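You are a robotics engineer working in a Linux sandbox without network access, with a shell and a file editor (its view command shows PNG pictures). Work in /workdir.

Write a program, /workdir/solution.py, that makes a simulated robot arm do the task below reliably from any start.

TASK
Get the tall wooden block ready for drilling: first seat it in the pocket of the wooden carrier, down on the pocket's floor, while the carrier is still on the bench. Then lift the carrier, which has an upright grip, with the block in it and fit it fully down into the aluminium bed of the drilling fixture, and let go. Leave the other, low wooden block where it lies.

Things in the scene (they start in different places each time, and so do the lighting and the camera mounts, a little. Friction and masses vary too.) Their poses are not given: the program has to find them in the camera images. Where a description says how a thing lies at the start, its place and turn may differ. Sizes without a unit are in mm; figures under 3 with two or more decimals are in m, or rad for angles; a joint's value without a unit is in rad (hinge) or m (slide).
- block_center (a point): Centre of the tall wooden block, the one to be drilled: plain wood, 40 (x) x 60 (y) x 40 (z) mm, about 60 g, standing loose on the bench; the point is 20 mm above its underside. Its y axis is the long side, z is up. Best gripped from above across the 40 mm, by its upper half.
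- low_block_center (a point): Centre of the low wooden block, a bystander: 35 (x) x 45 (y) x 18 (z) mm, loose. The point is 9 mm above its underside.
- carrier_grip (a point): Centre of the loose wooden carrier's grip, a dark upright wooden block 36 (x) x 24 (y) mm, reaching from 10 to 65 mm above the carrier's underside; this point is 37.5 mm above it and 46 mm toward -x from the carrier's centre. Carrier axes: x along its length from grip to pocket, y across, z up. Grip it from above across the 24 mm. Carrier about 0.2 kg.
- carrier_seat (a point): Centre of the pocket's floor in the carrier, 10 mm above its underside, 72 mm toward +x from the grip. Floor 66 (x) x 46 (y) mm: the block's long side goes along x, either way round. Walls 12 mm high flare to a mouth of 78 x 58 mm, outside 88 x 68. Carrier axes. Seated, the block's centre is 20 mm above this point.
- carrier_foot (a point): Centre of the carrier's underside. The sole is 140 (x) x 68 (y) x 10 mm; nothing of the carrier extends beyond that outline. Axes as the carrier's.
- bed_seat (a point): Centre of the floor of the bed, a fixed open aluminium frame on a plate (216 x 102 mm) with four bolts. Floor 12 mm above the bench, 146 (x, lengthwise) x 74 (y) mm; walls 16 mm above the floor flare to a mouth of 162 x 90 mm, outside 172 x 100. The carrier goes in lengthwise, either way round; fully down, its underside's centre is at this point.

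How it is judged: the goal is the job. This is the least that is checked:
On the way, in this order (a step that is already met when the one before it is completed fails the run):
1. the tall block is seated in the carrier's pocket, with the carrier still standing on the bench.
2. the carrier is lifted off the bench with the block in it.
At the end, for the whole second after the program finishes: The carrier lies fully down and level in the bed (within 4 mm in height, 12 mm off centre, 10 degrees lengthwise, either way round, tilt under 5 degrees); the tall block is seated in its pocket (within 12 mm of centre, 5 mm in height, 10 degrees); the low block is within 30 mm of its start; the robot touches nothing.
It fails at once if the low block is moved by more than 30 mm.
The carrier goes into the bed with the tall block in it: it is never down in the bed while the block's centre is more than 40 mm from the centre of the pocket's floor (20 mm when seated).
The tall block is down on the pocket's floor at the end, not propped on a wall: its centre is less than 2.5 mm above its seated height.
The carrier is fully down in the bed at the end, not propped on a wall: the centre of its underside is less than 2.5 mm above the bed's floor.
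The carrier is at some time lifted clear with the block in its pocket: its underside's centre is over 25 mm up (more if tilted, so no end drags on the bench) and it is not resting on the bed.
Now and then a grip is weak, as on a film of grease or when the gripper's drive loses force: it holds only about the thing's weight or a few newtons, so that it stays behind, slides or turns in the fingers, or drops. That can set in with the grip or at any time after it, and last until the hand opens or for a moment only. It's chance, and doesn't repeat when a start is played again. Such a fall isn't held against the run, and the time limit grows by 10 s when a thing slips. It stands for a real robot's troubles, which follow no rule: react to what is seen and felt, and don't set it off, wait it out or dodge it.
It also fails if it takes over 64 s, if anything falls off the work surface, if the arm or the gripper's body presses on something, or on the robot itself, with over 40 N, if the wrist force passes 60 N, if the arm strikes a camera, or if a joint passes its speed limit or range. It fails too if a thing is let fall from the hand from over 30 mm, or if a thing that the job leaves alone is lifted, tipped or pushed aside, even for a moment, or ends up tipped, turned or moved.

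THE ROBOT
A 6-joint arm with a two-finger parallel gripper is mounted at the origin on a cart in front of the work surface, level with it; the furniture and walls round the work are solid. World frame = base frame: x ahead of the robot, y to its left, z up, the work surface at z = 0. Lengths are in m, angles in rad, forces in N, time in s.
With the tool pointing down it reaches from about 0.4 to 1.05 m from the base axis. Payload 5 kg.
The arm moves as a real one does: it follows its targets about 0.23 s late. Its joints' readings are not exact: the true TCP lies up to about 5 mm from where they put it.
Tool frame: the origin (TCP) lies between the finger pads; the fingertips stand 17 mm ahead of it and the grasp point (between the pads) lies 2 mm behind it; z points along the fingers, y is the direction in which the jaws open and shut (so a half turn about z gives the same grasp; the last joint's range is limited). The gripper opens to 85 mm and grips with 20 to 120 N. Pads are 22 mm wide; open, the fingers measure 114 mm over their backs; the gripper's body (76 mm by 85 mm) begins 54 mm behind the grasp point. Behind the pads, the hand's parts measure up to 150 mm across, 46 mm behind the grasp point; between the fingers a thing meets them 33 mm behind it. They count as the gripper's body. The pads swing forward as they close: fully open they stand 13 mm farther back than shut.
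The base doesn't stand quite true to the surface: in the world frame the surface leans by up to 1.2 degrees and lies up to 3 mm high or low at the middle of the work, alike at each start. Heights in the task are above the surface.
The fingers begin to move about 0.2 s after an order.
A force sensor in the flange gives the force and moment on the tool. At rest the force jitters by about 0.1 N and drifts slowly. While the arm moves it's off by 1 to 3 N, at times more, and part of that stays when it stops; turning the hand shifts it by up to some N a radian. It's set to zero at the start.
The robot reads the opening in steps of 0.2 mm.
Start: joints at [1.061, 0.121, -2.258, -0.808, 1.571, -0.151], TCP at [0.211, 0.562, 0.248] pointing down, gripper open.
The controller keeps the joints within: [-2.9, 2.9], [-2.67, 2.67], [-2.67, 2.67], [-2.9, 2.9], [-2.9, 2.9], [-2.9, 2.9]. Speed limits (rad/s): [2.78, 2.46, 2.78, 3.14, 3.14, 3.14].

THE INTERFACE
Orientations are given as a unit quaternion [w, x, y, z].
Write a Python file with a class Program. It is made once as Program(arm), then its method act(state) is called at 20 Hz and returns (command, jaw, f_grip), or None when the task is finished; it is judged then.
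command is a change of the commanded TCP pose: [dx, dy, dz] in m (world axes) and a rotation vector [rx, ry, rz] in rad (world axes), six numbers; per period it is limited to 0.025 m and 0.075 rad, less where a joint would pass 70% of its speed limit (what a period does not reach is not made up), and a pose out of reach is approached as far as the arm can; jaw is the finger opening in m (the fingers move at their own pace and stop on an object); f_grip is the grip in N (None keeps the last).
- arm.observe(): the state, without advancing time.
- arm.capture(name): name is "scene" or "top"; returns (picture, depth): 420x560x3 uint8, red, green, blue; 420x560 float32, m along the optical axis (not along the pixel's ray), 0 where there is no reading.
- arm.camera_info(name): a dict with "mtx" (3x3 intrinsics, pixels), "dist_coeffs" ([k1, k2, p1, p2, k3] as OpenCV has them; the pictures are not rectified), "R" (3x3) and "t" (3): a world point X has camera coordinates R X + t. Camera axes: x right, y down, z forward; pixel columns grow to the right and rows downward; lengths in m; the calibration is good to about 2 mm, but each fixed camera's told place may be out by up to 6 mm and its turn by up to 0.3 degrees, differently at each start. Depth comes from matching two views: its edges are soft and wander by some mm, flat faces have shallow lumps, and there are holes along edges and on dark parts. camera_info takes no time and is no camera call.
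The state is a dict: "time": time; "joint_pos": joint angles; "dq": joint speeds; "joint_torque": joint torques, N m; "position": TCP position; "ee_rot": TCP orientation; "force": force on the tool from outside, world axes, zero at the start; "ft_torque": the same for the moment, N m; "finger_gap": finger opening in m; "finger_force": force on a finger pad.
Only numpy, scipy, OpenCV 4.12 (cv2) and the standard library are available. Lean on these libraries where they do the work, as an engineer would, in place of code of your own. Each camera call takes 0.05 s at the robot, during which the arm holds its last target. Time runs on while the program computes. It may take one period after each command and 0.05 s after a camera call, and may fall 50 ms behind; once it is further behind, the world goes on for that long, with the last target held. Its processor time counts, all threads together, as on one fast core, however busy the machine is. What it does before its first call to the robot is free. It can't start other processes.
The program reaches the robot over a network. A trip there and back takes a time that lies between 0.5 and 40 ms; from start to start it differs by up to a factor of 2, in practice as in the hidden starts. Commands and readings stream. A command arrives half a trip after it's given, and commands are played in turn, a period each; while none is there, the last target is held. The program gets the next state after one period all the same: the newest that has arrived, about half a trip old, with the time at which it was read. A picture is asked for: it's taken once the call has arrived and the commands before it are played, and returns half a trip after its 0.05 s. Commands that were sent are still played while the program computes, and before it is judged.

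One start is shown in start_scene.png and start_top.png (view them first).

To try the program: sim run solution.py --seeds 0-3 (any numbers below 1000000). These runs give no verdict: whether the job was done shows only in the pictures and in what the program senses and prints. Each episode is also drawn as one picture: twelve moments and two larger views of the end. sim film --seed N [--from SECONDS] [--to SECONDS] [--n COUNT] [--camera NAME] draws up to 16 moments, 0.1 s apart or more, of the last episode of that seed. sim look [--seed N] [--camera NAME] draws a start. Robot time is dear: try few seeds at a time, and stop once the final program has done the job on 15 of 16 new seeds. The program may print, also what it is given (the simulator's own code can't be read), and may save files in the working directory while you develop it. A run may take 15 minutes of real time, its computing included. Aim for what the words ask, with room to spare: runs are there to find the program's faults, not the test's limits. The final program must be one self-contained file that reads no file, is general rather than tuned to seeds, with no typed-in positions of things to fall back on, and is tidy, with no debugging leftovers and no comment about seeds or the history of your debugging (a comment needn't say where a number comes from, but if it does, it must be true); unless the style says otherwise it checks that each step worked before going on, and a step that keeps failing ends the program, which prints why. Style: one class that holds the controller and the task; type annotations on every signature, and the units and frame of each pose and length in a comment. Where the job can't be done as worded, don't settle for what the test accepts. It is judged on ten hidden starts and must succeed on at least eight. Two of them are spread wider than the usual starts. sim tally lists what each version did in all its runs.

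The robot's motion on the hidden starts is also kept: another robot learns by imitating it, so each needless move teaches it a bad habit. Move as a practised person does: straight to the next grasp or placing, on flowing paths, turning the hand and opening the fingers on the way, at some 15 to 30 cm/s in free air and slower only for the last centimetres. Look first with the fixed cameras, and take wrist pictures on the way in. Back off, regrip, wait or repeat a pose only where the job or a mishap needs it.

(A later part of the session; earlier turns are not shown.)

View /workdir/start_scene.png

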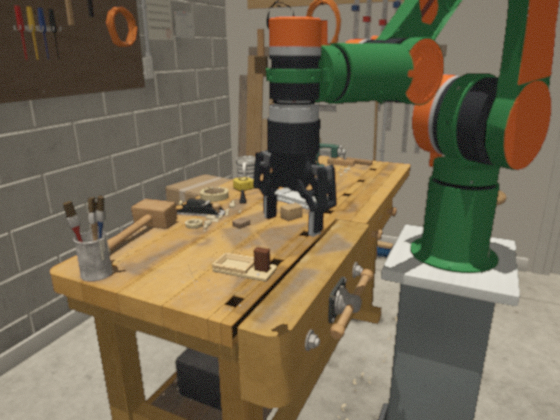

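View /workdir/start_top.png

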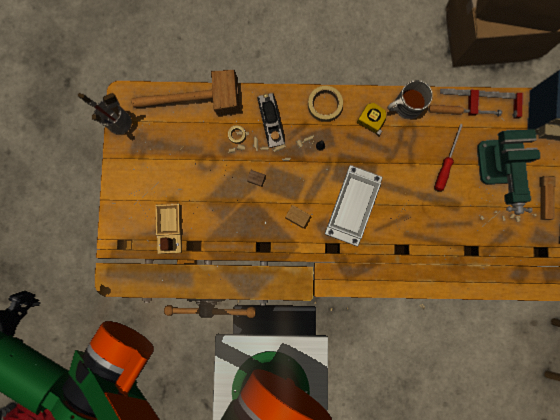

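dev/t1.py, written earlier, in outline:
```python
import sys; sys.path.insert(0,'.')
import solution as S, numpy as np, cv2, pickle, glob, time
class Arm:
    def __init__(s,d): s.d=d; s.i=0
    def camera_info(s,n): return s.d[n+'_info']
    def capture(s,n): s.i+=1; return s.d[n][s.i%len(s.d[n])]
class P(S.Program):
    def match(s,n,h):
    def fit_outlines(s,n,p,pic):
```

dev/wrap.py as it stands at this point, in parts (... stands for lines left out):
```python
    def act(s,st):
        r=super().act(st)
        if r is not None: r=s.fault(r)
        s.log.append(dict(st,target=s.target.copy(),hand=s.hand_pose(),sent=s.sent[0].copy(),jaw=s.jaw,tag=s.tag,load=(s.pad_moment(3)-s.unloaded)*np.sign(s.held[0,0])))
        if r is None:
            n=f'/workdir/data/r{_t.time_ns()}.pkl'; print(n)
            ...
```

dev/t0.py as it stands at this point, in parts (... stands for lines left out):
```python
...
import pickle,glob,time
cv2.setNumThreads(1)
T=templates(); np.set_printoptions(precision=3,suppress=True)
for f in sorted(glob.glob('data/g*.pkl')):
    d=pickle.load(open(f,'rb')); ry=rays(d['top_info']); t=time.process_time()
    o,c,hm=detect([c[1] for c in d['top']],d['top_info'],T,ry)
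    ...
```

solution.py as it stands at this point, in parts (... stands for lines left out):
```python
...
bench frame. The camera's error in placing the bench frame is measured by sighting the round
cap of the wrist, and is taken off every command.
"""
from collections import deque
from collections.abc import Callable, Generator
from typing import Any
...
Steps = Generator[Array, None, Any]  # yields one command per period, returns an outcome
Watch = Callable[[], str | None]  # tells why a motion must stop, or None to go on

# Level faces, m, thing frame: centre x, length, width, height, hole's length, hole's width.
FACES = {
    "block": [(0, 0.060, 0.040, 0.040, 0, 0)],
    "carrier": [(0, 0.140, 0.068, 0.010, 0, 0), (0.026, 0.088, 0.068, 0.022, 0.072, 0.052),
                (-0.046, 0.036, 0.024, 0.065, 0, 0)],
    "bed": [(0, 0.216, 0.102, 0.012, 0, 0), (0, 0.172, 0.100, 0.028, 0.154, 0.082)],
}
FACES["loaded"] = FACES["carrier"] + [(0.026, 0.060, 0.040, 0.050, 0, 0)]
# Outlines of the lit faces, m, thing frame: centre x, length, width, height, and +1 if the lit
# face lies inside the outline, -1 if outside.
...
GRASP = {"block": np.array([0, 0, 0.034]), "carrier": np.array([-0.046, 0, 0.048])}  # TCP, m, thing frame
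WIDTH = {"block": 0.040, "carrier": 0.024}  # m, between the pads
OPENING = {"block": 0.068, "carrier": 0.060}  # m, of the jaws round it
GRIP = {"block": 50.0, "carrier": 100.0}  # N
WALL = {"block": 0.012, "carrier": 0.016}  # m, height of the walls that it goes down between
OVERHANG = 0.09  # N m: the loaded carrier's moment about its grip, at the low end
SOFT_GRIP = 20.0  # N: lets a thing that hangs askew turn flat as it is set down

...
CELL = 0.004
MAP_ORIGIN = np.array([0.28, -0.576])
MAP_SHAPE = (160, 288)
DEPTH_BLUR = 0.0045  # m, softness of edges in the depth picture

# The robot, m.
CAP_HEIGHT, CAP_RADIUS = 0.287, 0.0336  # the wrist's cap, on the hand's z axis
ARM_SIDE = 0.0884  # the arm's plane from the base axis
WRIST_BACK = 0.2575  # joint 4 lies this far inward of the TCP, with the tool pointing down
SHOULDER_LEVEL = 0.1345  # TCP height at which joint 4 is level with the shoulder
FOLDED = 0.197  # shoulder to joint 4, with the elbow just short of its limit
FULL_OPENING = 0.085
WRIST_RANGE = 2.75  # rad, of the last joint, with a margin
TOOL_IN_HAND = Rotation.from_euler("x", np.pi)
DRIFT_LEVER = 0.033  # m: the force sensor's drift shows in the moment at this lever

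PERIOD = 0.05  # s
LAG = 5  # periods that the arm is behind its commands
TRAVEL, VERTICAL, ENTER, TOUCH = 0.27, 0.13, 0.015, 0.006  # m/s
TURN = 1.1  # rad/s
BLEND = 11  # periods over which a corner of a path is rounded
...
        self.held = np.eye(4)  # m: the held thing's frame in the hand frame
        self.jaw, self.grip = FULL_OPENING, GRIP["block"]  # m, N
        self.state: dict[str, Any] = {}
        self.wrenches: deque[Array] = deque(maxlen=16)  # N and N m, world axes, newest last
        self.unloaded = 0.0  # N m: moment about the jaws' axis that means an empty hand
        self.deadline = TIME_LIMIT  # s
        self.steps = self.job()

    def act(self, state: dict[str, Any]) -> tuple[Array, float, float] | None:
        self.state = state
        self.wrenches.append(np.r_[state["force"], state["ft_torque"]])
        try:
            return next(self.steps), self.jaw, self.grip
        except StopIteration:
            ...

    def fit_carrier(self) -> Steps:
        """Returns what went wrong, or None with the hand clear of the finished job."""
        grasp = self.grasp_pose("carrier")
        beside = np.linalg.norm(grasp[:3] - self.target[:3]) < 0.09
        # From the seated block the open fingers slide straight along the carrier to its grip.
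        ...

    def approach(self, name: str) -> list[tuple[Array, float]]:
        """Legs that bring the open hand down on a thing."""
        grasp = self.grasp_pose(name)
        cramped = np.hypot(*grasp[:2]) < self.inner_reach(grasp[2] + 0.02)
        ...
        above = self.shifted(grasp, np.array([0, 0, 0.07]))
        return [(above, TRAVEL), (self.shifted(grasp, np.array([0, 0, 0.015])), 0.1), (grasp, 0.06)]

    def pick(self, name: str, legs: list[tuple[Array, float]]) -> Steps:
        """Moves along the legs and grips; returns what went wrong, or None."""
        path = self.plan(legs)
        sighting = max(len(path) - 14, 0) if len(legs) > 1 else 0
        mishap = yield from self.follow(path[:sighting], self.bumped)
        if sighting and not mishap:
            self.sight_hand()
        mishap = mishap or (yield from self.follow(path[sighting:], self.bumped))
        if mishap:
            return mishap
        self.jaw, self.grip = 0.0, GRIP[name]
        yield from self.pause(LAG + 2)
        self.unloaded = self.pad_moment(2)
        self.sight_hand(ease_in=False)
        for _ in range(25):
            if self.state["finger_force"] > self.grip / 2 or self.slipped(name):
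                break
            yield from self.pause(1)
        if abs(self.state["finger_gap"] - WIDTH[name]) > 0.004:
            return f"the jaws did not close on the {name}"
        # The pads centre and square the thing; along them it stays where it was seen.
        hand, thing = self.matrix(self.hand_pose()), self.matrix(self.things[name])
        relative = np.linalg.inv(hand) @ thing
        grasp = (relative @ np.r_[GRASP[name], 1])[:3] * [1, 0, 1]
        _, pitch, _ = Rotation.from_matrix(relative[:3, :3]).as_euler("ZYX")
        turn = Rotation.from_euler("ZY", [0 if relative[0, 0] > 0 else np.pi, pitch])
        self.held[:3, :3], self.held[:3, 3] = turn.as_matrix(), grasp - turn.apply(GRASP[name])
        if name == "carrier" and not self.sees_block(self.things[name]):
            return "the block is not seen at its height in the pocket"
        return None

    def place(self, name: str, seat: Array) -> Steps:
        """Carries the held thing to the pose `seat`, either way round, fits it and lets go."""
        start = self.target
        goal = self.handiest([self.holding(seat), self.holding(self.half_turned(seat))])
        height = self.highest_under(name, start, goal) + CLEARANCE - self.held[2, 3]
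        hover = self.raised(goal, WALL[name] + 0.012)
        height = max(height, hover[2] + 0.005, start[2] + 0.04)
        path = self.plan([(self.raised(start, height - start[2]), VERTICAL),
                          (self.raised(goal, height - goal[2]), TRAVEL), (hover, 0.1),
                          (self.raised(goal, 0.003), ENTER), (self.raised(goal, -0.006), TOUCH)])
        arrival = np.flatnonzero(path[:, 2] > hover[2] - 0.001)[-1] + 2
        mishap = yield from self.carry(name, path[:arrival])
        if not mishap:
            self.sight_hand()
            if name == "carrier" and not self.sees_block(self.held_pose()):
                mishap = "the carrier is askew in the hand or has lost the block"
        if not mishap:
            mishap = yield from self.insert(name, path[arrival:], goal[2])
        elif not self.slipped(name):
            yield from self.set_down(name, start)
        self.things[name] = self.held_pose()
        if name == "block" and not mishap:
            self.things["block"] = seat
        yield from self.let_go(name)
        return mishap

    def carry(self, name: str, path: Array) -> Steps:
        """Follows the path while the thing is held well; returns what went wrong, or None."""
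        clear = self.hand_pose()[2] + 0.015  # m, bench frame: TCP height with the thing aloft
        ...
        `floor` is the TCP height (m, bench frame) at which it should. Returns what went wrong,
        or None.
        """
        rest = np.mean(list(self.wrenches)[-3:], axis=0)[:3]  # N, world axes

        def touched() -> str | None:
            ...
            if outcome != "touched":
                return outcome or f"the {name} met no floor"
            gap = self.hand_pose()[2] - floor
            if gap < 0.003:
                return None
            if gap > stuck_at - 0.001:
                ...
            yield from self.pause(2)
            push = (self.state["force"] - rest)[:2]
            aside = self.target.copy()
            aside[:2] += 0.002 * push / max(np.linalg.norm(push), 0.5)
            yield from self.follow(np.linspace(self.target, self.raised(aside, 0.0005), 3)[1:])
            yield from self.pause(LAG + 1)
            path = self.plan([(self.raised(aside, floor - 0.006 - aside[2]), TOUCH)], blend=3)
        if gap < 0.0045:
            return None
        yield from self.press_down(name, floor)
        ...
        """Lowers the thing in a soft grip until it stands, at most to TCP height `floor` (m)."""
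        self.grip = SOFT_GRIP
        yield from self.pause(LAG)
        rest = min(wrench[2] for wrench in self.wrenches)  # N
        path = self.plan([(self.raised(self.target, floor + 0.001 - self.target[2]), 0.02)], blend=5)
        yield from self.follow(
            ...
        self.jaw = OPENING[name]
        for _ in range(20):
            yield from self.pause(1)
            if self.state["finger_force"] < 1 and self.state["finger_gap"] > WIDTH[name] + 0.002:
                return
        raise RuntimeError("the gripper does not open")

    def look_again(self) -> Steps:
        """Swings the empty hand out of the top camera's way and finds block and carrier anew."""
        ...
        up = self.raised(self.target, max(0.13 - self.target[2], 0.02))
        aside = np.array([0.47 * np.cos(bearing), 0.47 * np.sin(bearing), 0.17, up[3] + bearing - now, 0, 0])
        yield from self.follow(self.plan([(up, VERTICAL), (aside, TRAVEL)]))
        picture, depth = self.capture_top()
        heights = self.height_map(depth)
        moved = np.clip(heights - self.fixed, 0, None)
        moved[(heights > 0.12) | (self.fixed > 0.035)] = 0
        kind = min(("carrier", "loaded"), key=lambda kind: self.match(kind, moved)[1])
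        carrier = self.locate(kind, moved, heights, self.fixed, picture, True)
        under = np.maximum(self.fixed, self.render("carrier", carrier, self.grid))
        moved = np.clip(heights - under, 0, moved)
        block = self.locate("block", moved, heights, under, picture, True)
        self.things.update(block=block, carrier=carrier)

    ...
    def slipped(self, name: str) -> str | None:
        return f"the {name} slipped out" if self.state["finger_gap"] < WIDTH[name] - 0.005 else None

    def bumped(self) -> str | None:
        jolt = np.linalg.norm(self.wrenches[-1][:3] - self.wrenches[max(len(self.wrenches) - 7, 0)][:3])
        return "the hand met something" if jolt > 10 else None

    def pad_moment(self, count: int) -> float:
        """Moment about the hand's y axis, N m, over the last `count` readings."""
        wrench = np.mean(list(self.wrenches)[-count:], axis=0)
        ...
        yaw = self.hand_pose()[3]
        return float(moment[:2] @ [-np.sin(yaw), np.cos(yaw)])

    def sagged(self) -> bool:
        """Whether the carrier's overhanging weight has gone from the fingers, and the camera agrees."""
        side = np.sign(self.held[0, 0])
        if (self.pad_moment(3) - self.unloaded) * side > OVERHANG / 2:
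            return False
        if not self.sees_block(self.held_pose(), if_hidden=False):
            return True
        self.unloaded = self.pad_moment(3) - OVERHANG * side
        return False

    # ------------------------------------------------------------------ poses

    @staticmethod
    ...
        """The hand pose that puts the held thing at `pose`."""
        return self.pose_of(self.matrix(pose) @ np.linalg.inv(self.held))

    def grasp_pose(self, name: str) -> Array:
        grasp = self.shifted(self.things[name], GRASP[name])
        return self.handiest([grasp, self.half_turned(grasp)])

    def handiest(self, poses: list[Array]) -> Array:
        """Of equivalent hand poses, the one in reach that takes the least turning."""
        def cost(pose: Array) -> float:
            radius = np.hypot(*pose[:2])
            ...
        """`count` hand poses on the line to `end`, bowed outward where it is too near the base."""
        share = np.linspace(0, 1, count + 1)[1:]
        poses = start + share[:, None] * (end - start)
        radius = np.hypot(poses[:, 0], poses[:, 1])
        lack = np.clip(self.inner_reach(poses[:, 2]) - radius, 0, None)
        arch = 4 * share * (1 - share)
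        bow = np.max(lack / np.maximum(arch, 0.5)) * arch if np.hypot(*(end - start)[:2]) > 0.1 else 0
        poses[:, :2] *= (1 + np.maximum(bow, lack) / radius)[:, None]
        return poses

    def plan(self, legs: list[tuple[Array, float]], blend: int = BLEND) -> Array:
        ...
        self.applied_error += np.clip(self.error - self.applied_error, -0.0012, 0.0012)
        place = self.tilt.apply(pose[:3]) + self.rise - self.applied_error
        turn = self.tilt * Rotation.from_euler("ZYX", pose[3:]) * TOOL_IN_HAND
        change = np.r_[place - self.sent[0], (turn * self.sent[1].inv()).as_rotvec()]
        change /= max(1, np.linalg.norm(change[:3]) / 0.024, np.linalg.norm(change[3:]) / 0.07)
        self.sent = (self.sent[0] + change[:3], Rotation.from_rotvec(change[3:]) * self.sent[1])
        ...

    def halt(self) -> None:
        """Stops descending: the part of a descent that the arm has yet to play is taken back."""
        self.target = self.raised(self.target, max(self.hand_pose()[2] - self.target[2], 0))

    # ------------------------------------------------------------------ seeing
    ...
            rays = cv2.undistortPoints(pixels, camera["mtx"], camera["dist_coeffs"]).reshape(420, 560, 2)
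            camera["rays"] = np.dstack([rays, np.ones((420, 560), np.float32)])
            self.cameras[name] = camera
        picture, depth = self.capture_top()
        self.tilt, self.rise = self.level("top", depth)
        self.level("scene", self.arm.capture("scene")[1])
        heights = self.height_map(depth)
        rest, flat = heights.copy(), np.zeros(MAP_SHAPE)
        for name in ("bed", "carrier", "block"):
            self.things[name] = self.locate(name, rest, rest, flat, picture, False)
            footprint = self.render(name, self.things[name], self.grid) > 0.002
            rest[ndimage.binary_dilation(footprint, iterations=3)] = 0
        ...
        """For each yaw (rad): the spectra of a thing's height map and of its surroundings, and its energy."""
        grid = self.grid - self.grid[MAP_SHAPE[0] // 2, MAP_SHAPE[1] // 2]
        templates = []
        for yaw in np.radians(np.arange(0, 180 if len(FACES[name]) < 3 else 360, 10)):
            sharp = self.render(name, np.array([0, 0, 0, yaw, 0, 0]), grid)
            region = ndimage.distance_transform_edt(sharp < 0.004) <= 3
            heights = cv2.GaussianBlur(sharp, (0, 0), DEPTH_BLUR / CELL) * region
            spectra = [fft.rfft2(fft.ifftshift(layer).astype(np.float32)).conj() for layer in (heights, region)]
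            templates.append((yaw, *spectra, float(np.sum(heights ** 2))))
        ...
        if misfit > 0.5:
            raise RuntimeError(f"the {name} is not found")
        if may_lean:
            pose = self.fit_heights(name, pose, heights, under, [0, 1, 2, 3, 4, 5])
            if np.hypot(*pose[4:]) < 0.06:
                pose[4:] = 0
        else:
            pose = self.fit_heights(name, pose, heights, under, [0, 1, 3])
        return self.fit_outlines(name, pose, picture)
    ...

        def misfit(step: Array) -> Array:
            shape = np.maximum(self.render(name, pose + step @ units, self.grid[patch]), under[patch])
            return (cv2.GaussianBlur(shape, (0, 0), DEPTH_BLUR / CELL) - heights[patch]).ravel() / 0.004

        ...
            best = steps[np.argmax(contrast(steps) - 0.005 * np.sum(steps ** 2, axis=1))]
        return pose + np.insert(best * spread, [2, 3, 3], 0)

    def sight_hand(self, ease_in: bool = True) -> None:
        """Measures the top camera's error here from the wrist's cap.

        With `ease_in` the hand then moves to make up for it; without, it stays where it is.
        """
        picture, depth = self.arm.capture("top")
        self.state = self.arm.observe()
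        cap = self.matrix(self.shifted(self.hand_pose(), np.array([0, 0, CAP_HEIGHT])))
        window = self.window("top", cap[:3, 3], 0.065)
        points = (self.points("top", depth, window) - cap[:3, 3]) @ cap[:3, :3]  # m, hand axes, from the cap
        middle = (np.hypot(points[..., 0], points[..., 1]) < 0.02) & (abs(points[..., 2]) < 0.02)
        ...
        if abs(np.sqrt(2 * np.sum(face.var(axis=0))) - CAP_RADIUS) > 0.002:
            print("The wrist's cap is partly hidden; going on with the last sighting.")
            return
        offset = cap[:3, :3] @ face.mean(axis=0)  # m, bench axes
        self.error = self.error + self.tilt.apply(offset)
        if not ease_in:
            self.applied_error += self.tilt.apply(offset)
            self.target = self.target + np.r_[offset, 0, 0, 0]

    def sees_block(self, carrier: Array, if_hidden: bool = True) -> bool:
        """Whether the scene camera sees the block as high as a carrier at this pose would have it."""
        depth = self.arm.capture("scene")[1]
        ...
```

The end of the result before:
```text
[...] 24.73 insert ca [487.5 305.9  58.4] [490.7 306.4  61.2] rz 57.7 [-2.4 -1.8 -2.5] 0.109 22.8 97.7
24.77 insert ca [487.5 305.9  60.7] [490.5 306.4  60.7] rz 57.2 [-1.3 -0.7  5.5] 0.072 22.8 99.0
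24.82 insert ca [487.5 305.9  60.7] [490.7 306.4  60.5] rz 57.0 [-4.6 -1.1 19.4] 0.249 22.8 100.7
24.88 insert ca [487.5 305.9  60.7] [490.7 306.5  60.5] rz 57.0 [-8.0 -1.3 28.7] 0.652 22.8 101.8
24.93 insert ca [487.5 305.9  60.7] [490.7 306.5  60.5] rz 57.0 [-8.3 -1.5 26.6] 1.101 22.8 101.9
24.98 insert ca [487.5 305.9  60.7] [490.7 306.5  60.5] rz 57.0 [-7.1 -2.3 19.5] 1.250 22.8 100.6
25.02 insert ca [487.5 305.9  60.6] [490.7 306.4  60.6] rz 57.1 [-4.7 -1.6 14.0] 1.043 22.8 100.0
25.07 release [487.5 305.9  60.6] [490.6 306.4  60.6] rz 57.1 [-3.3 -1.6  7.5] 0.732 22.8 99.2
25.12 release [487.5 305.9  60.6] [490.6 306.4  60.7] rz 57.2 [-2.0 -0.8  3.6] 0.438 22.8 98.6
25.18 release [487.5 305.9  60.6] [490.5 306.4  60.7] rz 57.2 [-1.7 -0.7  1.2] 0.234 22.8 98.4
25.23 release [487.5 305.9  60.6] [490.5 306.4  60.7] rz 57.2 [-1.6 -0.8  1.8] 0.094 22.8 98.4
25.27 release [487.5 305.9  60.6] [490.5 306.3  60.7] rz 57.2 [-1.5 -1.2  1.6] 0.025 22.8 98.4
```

```bash
cd /workdir; cat > dev/reg.py <<'E'
import pickle,glob,sys,numpy as np
from scipy import ndimage
np.set_printoptions(precision=3,suppress=True,linewidth=220)
for f in sorted(glob.glob('data/r*.pkl')):
    L=[l for l in pickle.load(open(f,'rb'))['log'] if l['tag']=='carry carrier'][13:]
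    t=np.array([l['time'] for l in L]); H=np.array([l['hand'] for l in L]); P=np.array([l['position'] for l in L]); F=np.array([l['force'] for l in L]); M=np.array([l['ft_torque'] for l in L])
    a=np.gradient(np.gradient(P,t,axis=0),t,axis=0); ex=np.c_[np.cos(H[:,3]),np.sin(H[:,3]),0*t]; ey=np.c_[-ex[:,1],ex[:,0],0*t]
    m=(M*ey).sum(1); A=np.c_[(F*ex).sum(1),(a*ex).sum(1),a[:,2],np.unwrap(H[:,3])-H[0,3],np.ones(len(t))]
    c=np.linalg.lstsq(A,m,rcond=None)[0]; print(f,c,(A@c-m).std(),'dyaw',A[-1,3]); print((np.array([l['load'] for l in L])*100).round().astype(int))
E
python3 dev/reg.py
```

```text
data/r1799216901924119295.pkl [-0.009  0.177  0.047  0.008  0.113] 0.01158318402876447 dyaw -2.966066374341004
[10 10 10  9  9 10 10 10 10 11 12 13 12 13 14 14 15 15 16 16 16 15 13 13 14 15 14 13 13 12 13 12 13 12 11 10  9  7  6  7  6  6  6  5  5  9  8  6  5  5  5  9  8  7  5  5  9 10 11 12 11]
data/r1799216903352291086.pkl [-0.004  0.175 -0.053 -0.034  0.052] 0.008601443601550704 dyaw -1.837382665947458
[10 10  8  6  9 10 13 14 13 12 11 13 14 16 16 16 15 14 15 14 13 14 17 20 21 19 18 18 20 21 21 20 18 18 18 20 21 22 21 20 21 22 23 23 22 23 22 24 25 24 22]
data/r1799216909087578648.pkl [-0.013  0.247 -0.025  0.989 -0.022] 0.015002048581886208 dyaw 0.030058578052654994
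[ 9  9  9 10 10 10 10 11 12 12 13 11  9  8 11 11 11  9  8  9  9 10 11 11 11  8  9  9  9  8  9 10  9  8  9 11 11  9 10 11 11  9  9 10 10  9  9 10]
data/r1799216910375396540.pkl [ 0.002  0.135 -0.02  -0.015  0.096] 0.004973978998043199 dyaw -0.8272796860050358
[11 10 11 11 13 14 13 13 11 10  9  9 10  9  9  9  9 10 10 10 10  8  8  8  9 10 12 13 12 12 11 10 10  9  8  6  8  8 11 11 12 11  9  8]
```

```bash
cd /workdir; python3 - <<'E'
import re
s=open('solution.py').read()
def rep(a,b,n=1):
    global s
    assert s.count(a)>=1,a
    s=s.replace(a,b)
def method(name,new):
    global s
    m=re.search(r'(    @staticmethod\n)?    def '+name+r'\(.*?(?=\n    (def |@|# -----)|\Z)',s,re.S); assert m,name
    s=s[:m.start()]+new.strip('\n')+'\n'+s[m.end():]
rep('from collections import deque','import itertools\nfrom collections import deque')
rep('''DRIFT_LEVER = 0.033  # m: the force sensor's drift shows in the moment at this lever
''','''SWAY = 0.17  # N m about the hand's y axis per m/s^2 along its x axis, with the carrier in hand
PICTURE_AGE = 0.035  # s by which a picture is older than the state that follows it
''')
rep('''WRIST_BACK = 0.2575  # joint 4 lies this far inward of the TCP, with the tool pointing down
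''','''WRIST_BACK, WRIST_UP = 0.2575, 0.2145  # joint 4 from the TCP, with the tool pointing down
''')
rep('FOLDED = 0.197 ','FOLDED = 0.196 ')
rep('"carrier": 100.0}','"carrier": 80.0}')
rep('0.27, 0.13, 0.015, 0.006','0.27, 0.13, 0.012, 0.006')
rep("OVERHANG = 0.09  # N m: the loaded carrier's moment about its grip, at the low end","OVERHANG = 0.10  # N m: the loaded carrier's moment about its grip")
rep('''        self.wrenches: deque[Array] = deque(maxlen=16)  # N and N m, world axes, newest last
''','''        self.recent: deque[dict[str, Any]] = deque(maxlen=7)  # the last states, newest last
''')
rep('''        self.wrenches.append(np.r_[state["force"], state["ft_torque"]])
''','''        self.recent.append(state)
''')
method('pick','''
    def pick(self, name: str, legs: list[tuple[Array, float]]) -> Steps:
        """Moves along the legs and grips; returns what went wrong, or None."""
        path = self.plan(legs)
        sighting = max(len(path) - 12, 0) if len(legs) > 1 else 0
        mishap = yield from self.follow(path[:sighting], self.bumped)
        if sighting and not mishap:
            self.error = self.error + self.sight_hand()
        mishap = mishap or (yield from self.follow(path[sighting:], self.bumped))
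        if mishap:
            return mishap
        self.jaw, self.grip = 0.0, GRIP[name]
        yield from self.pause(LAG + 2)
        self.unloaded = self.pad_moment()
        # The hand stays where it is: this sighting only tells how the thing sits in it.
        offset = self.sight_hand() * [1, 1, 0.5]
        self.error, self.applied_error = self.error + offset, self.applied_error + offset
        self.target = self.target + np.r_[offset, 0, 0, 0]
        for _ in range(25):
            if self.state["finger_force"] > 10 or self.slipped(name):
                break
            yield from self.pause(1)
        if abs(self.state["finger_gap"] - WIDTH[name]) > 0.004:
            return f"the jaws did not close on the {name}"
        # The pads centre and square the thing; along them it stays where it was seen.
        relative = np.linalg.inv(self.matrix(self.hand_pose())) @ self.matrix(self.things[name])
        grasp = (relative @ np.r_[GRASP[name], 1])[:3] * [1, 0, 1]  # m, hand frame
        turn = Rotation.from_euler("z", 0 if relative[0, 0] > 0 else np.pi)
        self.held[:3, :3], self.held[:3, 3] = turn.as_matrix(), grasp - turn.apply(GRASP[name])
        if name == "carrier" and not self.sees_block(self.things[name]):
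            return "the block is not seen at its height in the pocket"
        return None
''')
method('place','''
    def place(self, name: str, seat: Array) -> Steps:
        """Carries the held thing to the pose `seat`, either way round, fits it and lets go."""
        start = self.target
        later = [self.things["bed"]] if name == "block" else []
        goal = self.handiest([self.holding(seat), self.holding(self.half_turned(seat))], later)
        hover = self.raised(goal, WALL[name] + 0.010)
        height = self.highest_under(name, start, goal) + CLEARANCE - self.held[2, 3]
        height = max(height, hover[2] + 0.010, start[2] + 0.04)
        path = self.plan([(self.raised(start, height - start[2]), VERTICAL),
                          (self.raised(goal, height - goal[2]), TRAVEL), (hover, 0.07),
                          (self.raised(goal, 0.002), ENTER), (self.raised(goal, -0.006), TOUCH)])
        arrival = np.flatnonzero(path[:, 2] > hover[2] - 0.001)[-1] + LAG
        mishap = yield from self.carry(name, path[:arrival])
        if not mishap:
            # Heights go on counting from where the thing stood, which is surer than a sighting.
            self.error = self.error + self.sight_hand() * [1, 1, 0]
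            if name == "carrier" and not self.sees_block(self.held_pose()):
                mishap = "the carrier is askew in the hand or has lost the block"
        if not mishap:
            mishap = yield from self.insert(name, path[arrival:], goal[2])
        elif not self.slipped(name):
            yield from self.set_down(name, start)
        self.things[name] = self.held_pose() if mishap else self.pose_of(self.matrix(goal) @ self.held)
        yield from self.let_go(name)
        return mishap
''')
rep('rest = np.mean(list(self.wrenches)[-3:], axis=0)[:3]','rest = np.mean([state["force"] for state in self.recent][-3:], axis=0)')
rep('''            aside[:2] += 0.002 * push / max(np.linalg.norm(push), 0.5)
            yield from self.follow(np.linspace(self.target, self.raised(aside, 0.0005), 3)[1:])
            yield from self.pause(LAG + 1)
            path = self.plan([(self.raised(aside, floor - 0.006 - aside[2]), TOUCH)], blend=3)
''','''            aside[:2] += min(gap / 2 + 0.001, 0.004) * push / max(np.linalg.norm(push), 0.5)
            yield from self.follow(np.linspace(self.target, aside, 3)[1:])
            yield from self.pause(LAG)
            path = self.plan([(self.raised(aside, floor - 0.006 - aside[2]), 1.5 * TOUCH)], blend=3)
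''')
rep('if gap < 0.003:','if gap < 0.0035:'); rep('if gap < 0.0045:','if gap < 0.005:')
rep('rest = min(wrench[2] for wrench in self.wrenches)  # N','rest = self.state["force"][2]  # N')
rep('''WIDTH[name] + 0.002:
                return
''','''WIDTH[name] + 0.002:
                self.recent.clear()
                return
''')
method('bumped','''
    def bumped(self) -> str | None:
        jolt = np.linalg.norm(self.state["force"] - self.recent[0]["force"])
        return "the hand met something" if jolt > 10 else None
''')
method('pad_moment','''
    def pad_moment(self) -> float:
        """Moment about the hand's y axis over the last readings, without the sway's share, N m."""
        states = list(self.recent)[-4:]
        times = [state["time"] - self.state["time"] for state in states]
        acceleration = 2 * np.linalg.lstsq(np.vander(times, 3), [state["position"] for state in states])[0][0]
        moment = np.mean([state["ft_torque"] for state in states], axis=0)
        axes = self.matrix(self.hand_pose())
        return float(moment @ axes[:3, 1] - SWAY * acceleration @ axes[:3, 0])
''')
method('sagged','''
    def sagged(self) -> bool:
        """Whether the carrier's overhanging weight has gone from the fingers, and the camera agrees."""
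        side = np.sign(self.held[0, 0])
        missing = OVERHANG - (self.pad_moment() - self.unloaded) * side  # N m
        if missing < OVERHANG / 2:
            self.unloaded -= 0.06 * missing * side  # follows the sensor's drift
            return False
        self.unloaded -= missing * side
        return not self.sees_block(self.held_pose(), if_hidden=False)
''')
method('grasp_pose','''
    def grasp_pose(self, name: str) -> Array:
        grasp = self.shifted(self.things[name], GRASP[name])
        later = [self.things[goal] for goal in (("carrier", "bed") if name == "block" else ("bed",))]
        return self.handiest([grasp, self.half_turned(grasp)], later)
''')
method('handiest','''
    def handiest(self, poses: list[Array], later: list[Array]) -> Array:
        """Of equivalent hand poses, the one in reach with the least turning, now and at `later` things."""
        def cost(stops: tuple[Array, ...]) -> float:
            x, y, z, yaw, *_ = np.transpose(stops)
            wrist = abs(np.arctan2(y, x) - np.arcsin(ARM_SIDE / np.hypot(x, y)) - yaw)
            lack = max(self.inner_reach(z[0] + 0.02) - np.hypot(x[0], y[0]), 0)
            turning = abs(np.diff(yaw, prepend=self.target[3])).sum()
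            return float(turning + 100 * np.sum(wrist > WRIST_RANGE) + 500 * lack)

        half_turn = np.array([0, 0, 0, np.pi, 0, 0])
        choices = [[pose + 2 * turns * half_turn for pose in poses for turns in (-2, -1, 0, 1)]]
        choices += [[pose + (turns - pose[3] // np.pi) * half_turn for turns in (-2, -1, 0, 1)] for pose in later]
        return min(itertools.product(*choices), key=cost)[0]
''')
rep('lack = np.clip(self.inner_reach(poses[:, 2]) - radius, 0, None)','lack = np.clip(self.inner_reach(poses[:, 2]) + margin - radius, 0, None)')
rep('''        arch = 4 * share * (1 - share)
        bow = np.max(lack / np.maximum(arch, 0.5)) * arch if np.hypot(*(end - start)[:2]) > 0.1 else 0
        poses[:, :2] *= (1 + np.maximum(bow, lack) / radius)[:, None]
        return poses
''','''        arch = 4 * share * (1 - share)
        poses[:, :2] *= (1 + np.max(lack / np.maximum(arch, 0.5)) * arch / radius)[:, None]
        return poses
''')
rep('''        radius = np.hypot(poses[:, 0], poses[:, 1])
''','''        if np.hypot(*(end - start)[:2]) < 0.1:
            return poses
        radius = np.hypot(poses[:, 0], poses[:, 1])
''')
rep('+ margin - radius','+ 0.005 - radius')
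rep('''        change = np.r_[place - self.sent[0]''','''        # The elbow's limit is kept here, so that no part of a command is lost in the robot.
        radius = np.hypot(*place[:2])
        lean = -turn.as_matrix()[:2, 2] @ place[:2] / radius
        place[:2] *= max(1, (self.inner_reach(place[2] + WRIST_BACK * lean) - WRIST_UP * lean) / radius)
        change = np.r_[place - self.sent[0]''')
rep('max(self.hand_pose()[2] - self.target[2], 0))','max(self.hand_pose()[2] + 0.0003 - self.target[2], 0))')
# perception
rep('''        kind = min(("carrier", "loaded"), key=lambda kind: self.match(kind, moved)[1])
        carrier = self.locate(kind, moved, heights, self.fixed, picture, True)
        under = np.maximum(self.fixed, self.render("carrier", carrier, self.grid))
        moved = np.clip(heights - under, 0, moved)
        block = self.locate("block", moved, heights, under, picture, True)
        self.things.update(block=block, carrier=carrier)
''','''        kind = min(("carrier", "loaded"), key=lambda kind: self.match(kind, moved)[1])
        self.things["carrier"] = self.locate(kind, moved, picture, depth, ["bed"])
        moved = np.clip(heights - self.render("carrier", self.things["carrier"], self.grid), 0, moved)
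        self.things["block"] = self.locate("block", moved, picture, depth, ["bed", "carrier"])
''')
rep('''        picture, depth = self.capture_top()
        heights = self.height_map(depth)
        moved''','''        self.find_again()

    def find_again(self) -> None:
        """Finds carrier and block in what differs from the fixed heights; they may lie askew on other things."""
        picture, depth = self.capture_top()
        heights = self.height_map(depth)
        moved''')
rep('''        heights = self.height_map(depth)
        rest, flat = heights.copy(), np.zeros(MAP_SHAPE)
''','''        rest = self.height_map(depth)
''')
rep('self.locate(name, rest, rest, flat, picture, False)','self.locate(name, rest, picture, depth, [])')
method('render','''
    def render(self, name: str, pose: Array, spots: Array, slant: Array | None = None) -> Array:
        """Heights at which lines meet a thing, 0 beside it; m, bench frame.

        The lines rise from the x, y of `spots` on the bench, plumb or by `slant` (dx/dz, dy/dz).
        """
        axes = Rotation.from_euler("ZYX", pose[3:]).as_matrix()
        feet = (spots - pose[:2]) @ axes[:2] - pose[2] * axes[2]  # m, thing frame
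        lines = axes[2] if slant is None else axes[2] + slant @ axes[:2]
        heights = np.zeros(spots.shape[:-1])
        for centre, length, width, height, hole_length, hole_width in FACES[name]:
            z = (height - feet[..., 2]) / lines[..., 2]
            along = abs(feet[..., 0] + z * lines[..., 0] - centre)
            across = abs(feet[..., 1] + z * lines[..., 1])
            inset = np.minimum(length / 2 - along, width / 2 - across)
            if hole_length:
                inset = np.minimum(inset, np.maximum(along - hole_length / 2, across - hole_width / 2))
            heights += np.clip(inset / CELL + 0.5, 0, 1) * np.clip(z - heights, 0, None)
        return heights
''')
rep('''# Level faces, m, thing frame: centre x, length, width, height, hole's length, hole's width.
''','''# Each thing as level slices, lowest first; m, thing frame: centre x, length, width, height,
# hole's length, hole's width.
''')
rep('"block": [(0, 0.060, 0.040, 0.040, 0, 0)],','"block": [(0, 0.060, 0.040, height, 0, 0) for height in (0.01, 0.025, 0.04)],')
rep('''0.022, 0.072, 0.052),
                (-0.046, 0.036, 0.024, 0.065, 0, 0)],''','''0.022, 0.072, 0.052)]
    + [(-0.046, 0.036, 0.024, height, 0, 0) for height in (0.025, 0.045, 0.065)],''')
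rep('+ [(0.026, 0.060, 0.040, 0.050, 0, 0)]','+ [(0.026, 0.060, 0.040, height, 0, 0) for height in (0.035, 0.05)]')
rep('180 if len(FACES[name]) < 3 else 360','180 if name in ("block", "bed") else 360')
method('locate','''
    def locate(self, name: str, heights: Array, picture: Array, depth: Array, supports: list[str]) -> Array:
        """A thing's pose: sought in a height map, then fitted to the top camera's depth and picture.

        It lies flat on the bench, unless `supports` names things that it may rest on.
        """
        pose, misfit = self.match(name, heights)
        if misfit > 0.5:
            raise RuntimeError(f"the {name} is not found")
        pose = self.fit_depth(name, pose, depth, supports)
        return self.fit_outlines(name, pose, picture)
''')
method('fit_heights','''
    def fit_depth(self, name: str, pose: Array, depth: Array, supports: list[str]) -> Array:
        """Refines a pose so that the thing's blurred shape fits the top camera's depth."""
        window = self.window("top", pose[:3] + [0, 0, 0.02], np.hypot(*FACES[name][0][1:3]) / 2 + 0.02)
        camera = self.cameras["top"]
        eye, rays = -camera["t"] @ camera["R"], camera["rays"][window] @ camera["R"]
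        slant = rays[..., :2] / rays[..., 2:]
        spots = eye[:2] - eye[2] * slant
        seen = self.points("top", depth, window)[..., 2]
        known = abs(seen - 0.05) < 0.06
        under = np.zeros(seen.shape)
        for support in supports:
            under = np.maximum(under, self.render(support, self.things[support], spots, slant))
        units = np.diag([0.001, 0.001, 0.001, 0.02, 0.02, 0.02])[range(6) if supports else [0, 1, 3]]

        def misfit(step: Array) -> Array:
            shape = np.maximum(self.render(name, pose + step @ units, spots, slant), under)
            return (cv2.GaussianBlur(shape, (0, 0), DEPTH_BLUR) - seen)[known] / 0.003

        fit = optimize.least_squares(misfit, np.zeros(len(units)), loss="soft_l1", ftol=1e-3, max_nfev=25)
        self.cost = fit.cost
        return pose + fit.x @ units
''')
rep('DEPTH_BLUR = 0.0045  # m, softness','DEPTH_BLUR = 1.4  # pixels, or about as many map cells: softness')
rep('DEPTH_BLUR / CELL','DEPTH_BLUR')
rep('''    def sight_hand(self, ease_in: bool = True) -> None:
        """Measures the top camera's error here from the wrist's cap.

        With `ease_in` the hand then moves to make up for it; without, it stays where it is.
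        """
        picture, depth = self.arm.capture("top")
        self.state = self.arm.observe()
        cap = self.matrix(self.shifted(self.hand_pose(), np.array([0, 0, CAP_HEIGHT])))
''','''    def sight_hand(self) -> Array:
        """How far the wrist's cap is seen from where it is believed to be (m, world axes); 0 if not seen."""
        before = self.state
        picture, depth = self.arm.capture("top")
        self.state = self.arm.observe()
        velocity = (self.state["position"] - before["position"]) / max(self.state["time"] - before["time"], PERIOD)
        cap = self.matrix(self.shifted(self.hand_pose(), np.array([0, 0, CAP_HEIGHT])))
        cap[:3, 3] -= velocity * PICTURE_AGE
''')
s=re.sub(r'(going on with the last sighting\."\)\n            return)\n',r'\1 np.zeros(3)\n',s)
s=s[:s.index('        offset = cap[:3, :3] @ face')]+'        return self.tilt.apply(cap[:3, :3] @ face.mean(axis=0))\n\n'+s[s.index('    def sees_block'):]
open('solution.py','w').write(s)
w=open('dev/wrap.py').read().replace("load=(s.pad_moment(3)-s.unloaded)*np.sign(s.held[0,0])","load=(s.pad_moment()-s.unloaded)*np.sign(s.held[0,0]) if len(s.recent)>3 else 0")
w+='''    def sight_hand(s):
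        r=super().sight_hand(); s.say('  sight',r*1e3); return r
'''
open('dev/wrap.py','w').write(w)
E
cat > dev/t3.py <<'E'
import sys; sys.path[:0]=['.','dev']
from t1 import *
K=np.array([1e3,1e3,1e3,57.3,57.3,57.3])
class Q(S.Program):
    def fit_outlines(s,n,p,pic):
        q=super().fit_outlines(n,p,pic); s.pic=pic; s.out.append((n,q*K,((p-q)*K)[[0,1,3]],s.cost)); return q
def looks(f):
    e=pickle.load(open(f,'rb')); c=e['caps']
    G=[[x[2] for x in c[i:i+3]] for i in range(len(c)-2) if all(x[0]=='top' and x[1]==c[i][1] for x in c[i:i+3])]
    return dict(top=G[0],scene=[c[3][2]],top_info=e['info']['top'],scene_info=e['info']['scene'],state=e['log'][0]),G[1:]
if __name__=='__main__':
  D=[(pickle.load(open(f,'rb')),None) for f in sorted(glob.glob('data/g*.pkl'))]+[looks(f) for f in sorted(glob.glob('data/r*.pkl'))]
  for blur in map(float,sys.argv[1:]):
    S.DEPTH_BLUR=blur; allo=[]; T=[]
    for d,G in D:
        p=Q(Arm(d)); p.out=[]; p.state=d['state']; p.first_look()
        for g in ([d['top']] if G is None else G):
            p.out=[]; d0=d['top']; d['top']=g; t=time.process_time(); p.find_again(); d['top']=d0; allo+=p.out
            if len(sys.argv)==2:
                print('%.2f'%(time.process_time()-t),*[f'{n} {q} {dd}' for n,q,dd,c in p.out],p.block_is_seated(),p.carrier_is_in_bed())
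                if G: T+=[tile(p,p.out[0][0],p.things['carrier'],p.pic,7,32),cv2.resize(tile(p,'block',p.things['block'],p.pic,8,20),(448,448))]
    print(blur,[ (k,np.mean([c for n,q,dd,c in allo if n==k]).round()) for k in('block','carrier','loaded')])
  if T:
    T=T[-16:]; T+=[T[0]*0]*(-len(T)%4); cv2.imwrite('dev/a.png',np.vstack([np.hstack(T[i:i+4]) for i in range(0,len(T),4)]))
E
export OMP_NUM_THREADS=1; python3 dev/t3.py 0.8 1.1 1.4 1.7 2.0;python3 dev/t3.py 1.4
```

View /workdir/dev/a.png

```text
0.8 [('block', np.float64(737.0)), ('carrier', np.float64(1501.0)), ('loaded', np.float64(2242.0))]
1.1 [('block', np.float64(644.0)), ('carrier', np.float64(1351.0)), ('loaded', np.float64(1969.0))]
1.4 [('block', np.float64(599.0)), ('carrier', np.float64(1282.0)), ('loaded', np.float64(1827.0))]
1.7 [('block', np.float64(597.0)), ('carrier', np.float64(1296.0)), ('loaded', np.float64(1800.0))]
2.0 [('block', np.float64(637.0)), ('carrier', np.float64(1377.0)), ('loaded', np.float64(1881.0))]
0.08 carrier [421.5 296.9   0.5  92.7   0.7   1.7] [-1.7 -2.4  0.7] block [ 562.7 -117.     3.7  131.4    0.7    9.7] [-0.8  0.4  2.3] False False
0.08 carrier [556.4 276.8  -0.2 170.2  -0.   -0.4] [-0.8 -0.9 -0.7] block [453.  -98.8   1.1 110.3  -7.8  10.7] [ 0.9 -0.4  0. ] False False
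0.08 carrier [ 478.1 -174.2    1.3   30.7    0.5    0.8] [0.7 0.8 0. ] block [542.1  37.    3.   55.8  -3.7   9.1] [-1.7 -1.7  4.2] False False
0.08 carrier [ 550.1 -316.6    0.5    9.    -0.1   -1.1] [0.9 0.9 1.2] block [619.4 -58.7  -2.4   9.2   5.8   6.8] [ 0.4 -0.8  1.3] False False
0.08 carrier [ 501.7 -144.1    0.2  345.4   -0.9   -0.4] [ 0.4 -0.4  0.3] block [486.5 148.5   0.1 125.2  -6.8   3.4] [-1.7 -1.7  5.7] False False
0.08 carrier [539.1 193.5  -1.1 216.4  -1.1   0.4] [-2.4 -1.3 -2.2] block [ 692.4 -107.8    3.9   76.     1.2    6.8] [ 2.4  0.  -1.6] False False
0.09 carrier [ 509.1 -258.7    0.9  164.4    1.4    2. ] [-0.3 -0.7  0. ] block [427.4  -1.2   0.1   8.2   0.3  -7.6] [-2.6 -0.4 -1.6] False False
0.09 carrier [463.1 168.3  -0.1  96.1   0.6  -0.4] [ 0.9 -2.4  1.2] block [615.8 -74.7  -0.8  68.    0.4   5.5] [-0.3  2.1 -2.9] False False
0.08 loaded [558.  278.3  -0.1 169.    0.6   0.2] [-1.7  0.4 -1.9] block [529.  283.   10.7 170.1  -4.7   5.2] [ 0.4  0.7 -9.2] True False
0.08 loaded [421.4 296.7   0.6  92.1   0.9   3.1] [-2. -2.  0.] block [424.4 328.    9.2  92.1  -3.7  -3.2] [-1.3 -3.3 -0.7] True False
0.09 loaded [ 575.2 -353.6   13.2  344.5   -1.3   -1.4] [-0.4  2.1  0.3] block [ 597.9 -354.5   22.6  166.    -6.5   -6.3] [ 1.1 -0.4  5.1] True True
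0.08 carrier [ 550.1 -316.7    0.4    8.8   -0.7   -1.9] [1.7 0.9 1.5] block [620.3 -68.9  -3.2   7.7   6.    0.6] [-0.3  0.4  2.9] False False
0.09 loaded [ 550.5 -318.2    1.     8.9   -1.3   -1.2] [ 1.7 -0.4  0.6] block [ 574.8 -319.1   12.3    7.9    1.    -2.5] [0.8 3.  3.6] True False
0.09 loaded [559.5 249.3  13.7  11.3  -1.8   2.5] [-1.1 -0.3 -3.7] block [578.5 250.6  24.   12.2   7.    1.7] [ 0.4 -0.9  1.6] False True
0.09 loaded [ 477.8 -174.5    0.8   29.8    0.1    2.2] [ 1.3 -1.3 -2.2] block [ 498.1 -160.5   13.3   29.6   -1.1    7.8] [ 1.7 -3.3 -0.6] True False
0.10 loaded [532.2 300.2  13.6 341.9   0.5   5.3] [ 3.3 -0.7 -1.2] block [550.1 284.4  23.2 162.8  -7.9   7.9] [ 0.9  2.  -4.2] False True
1.4 [('block', np.float64(599.0)), ('carrier', np.float64(1282.0)), ('loaded', np.float64(1827.0))]
```

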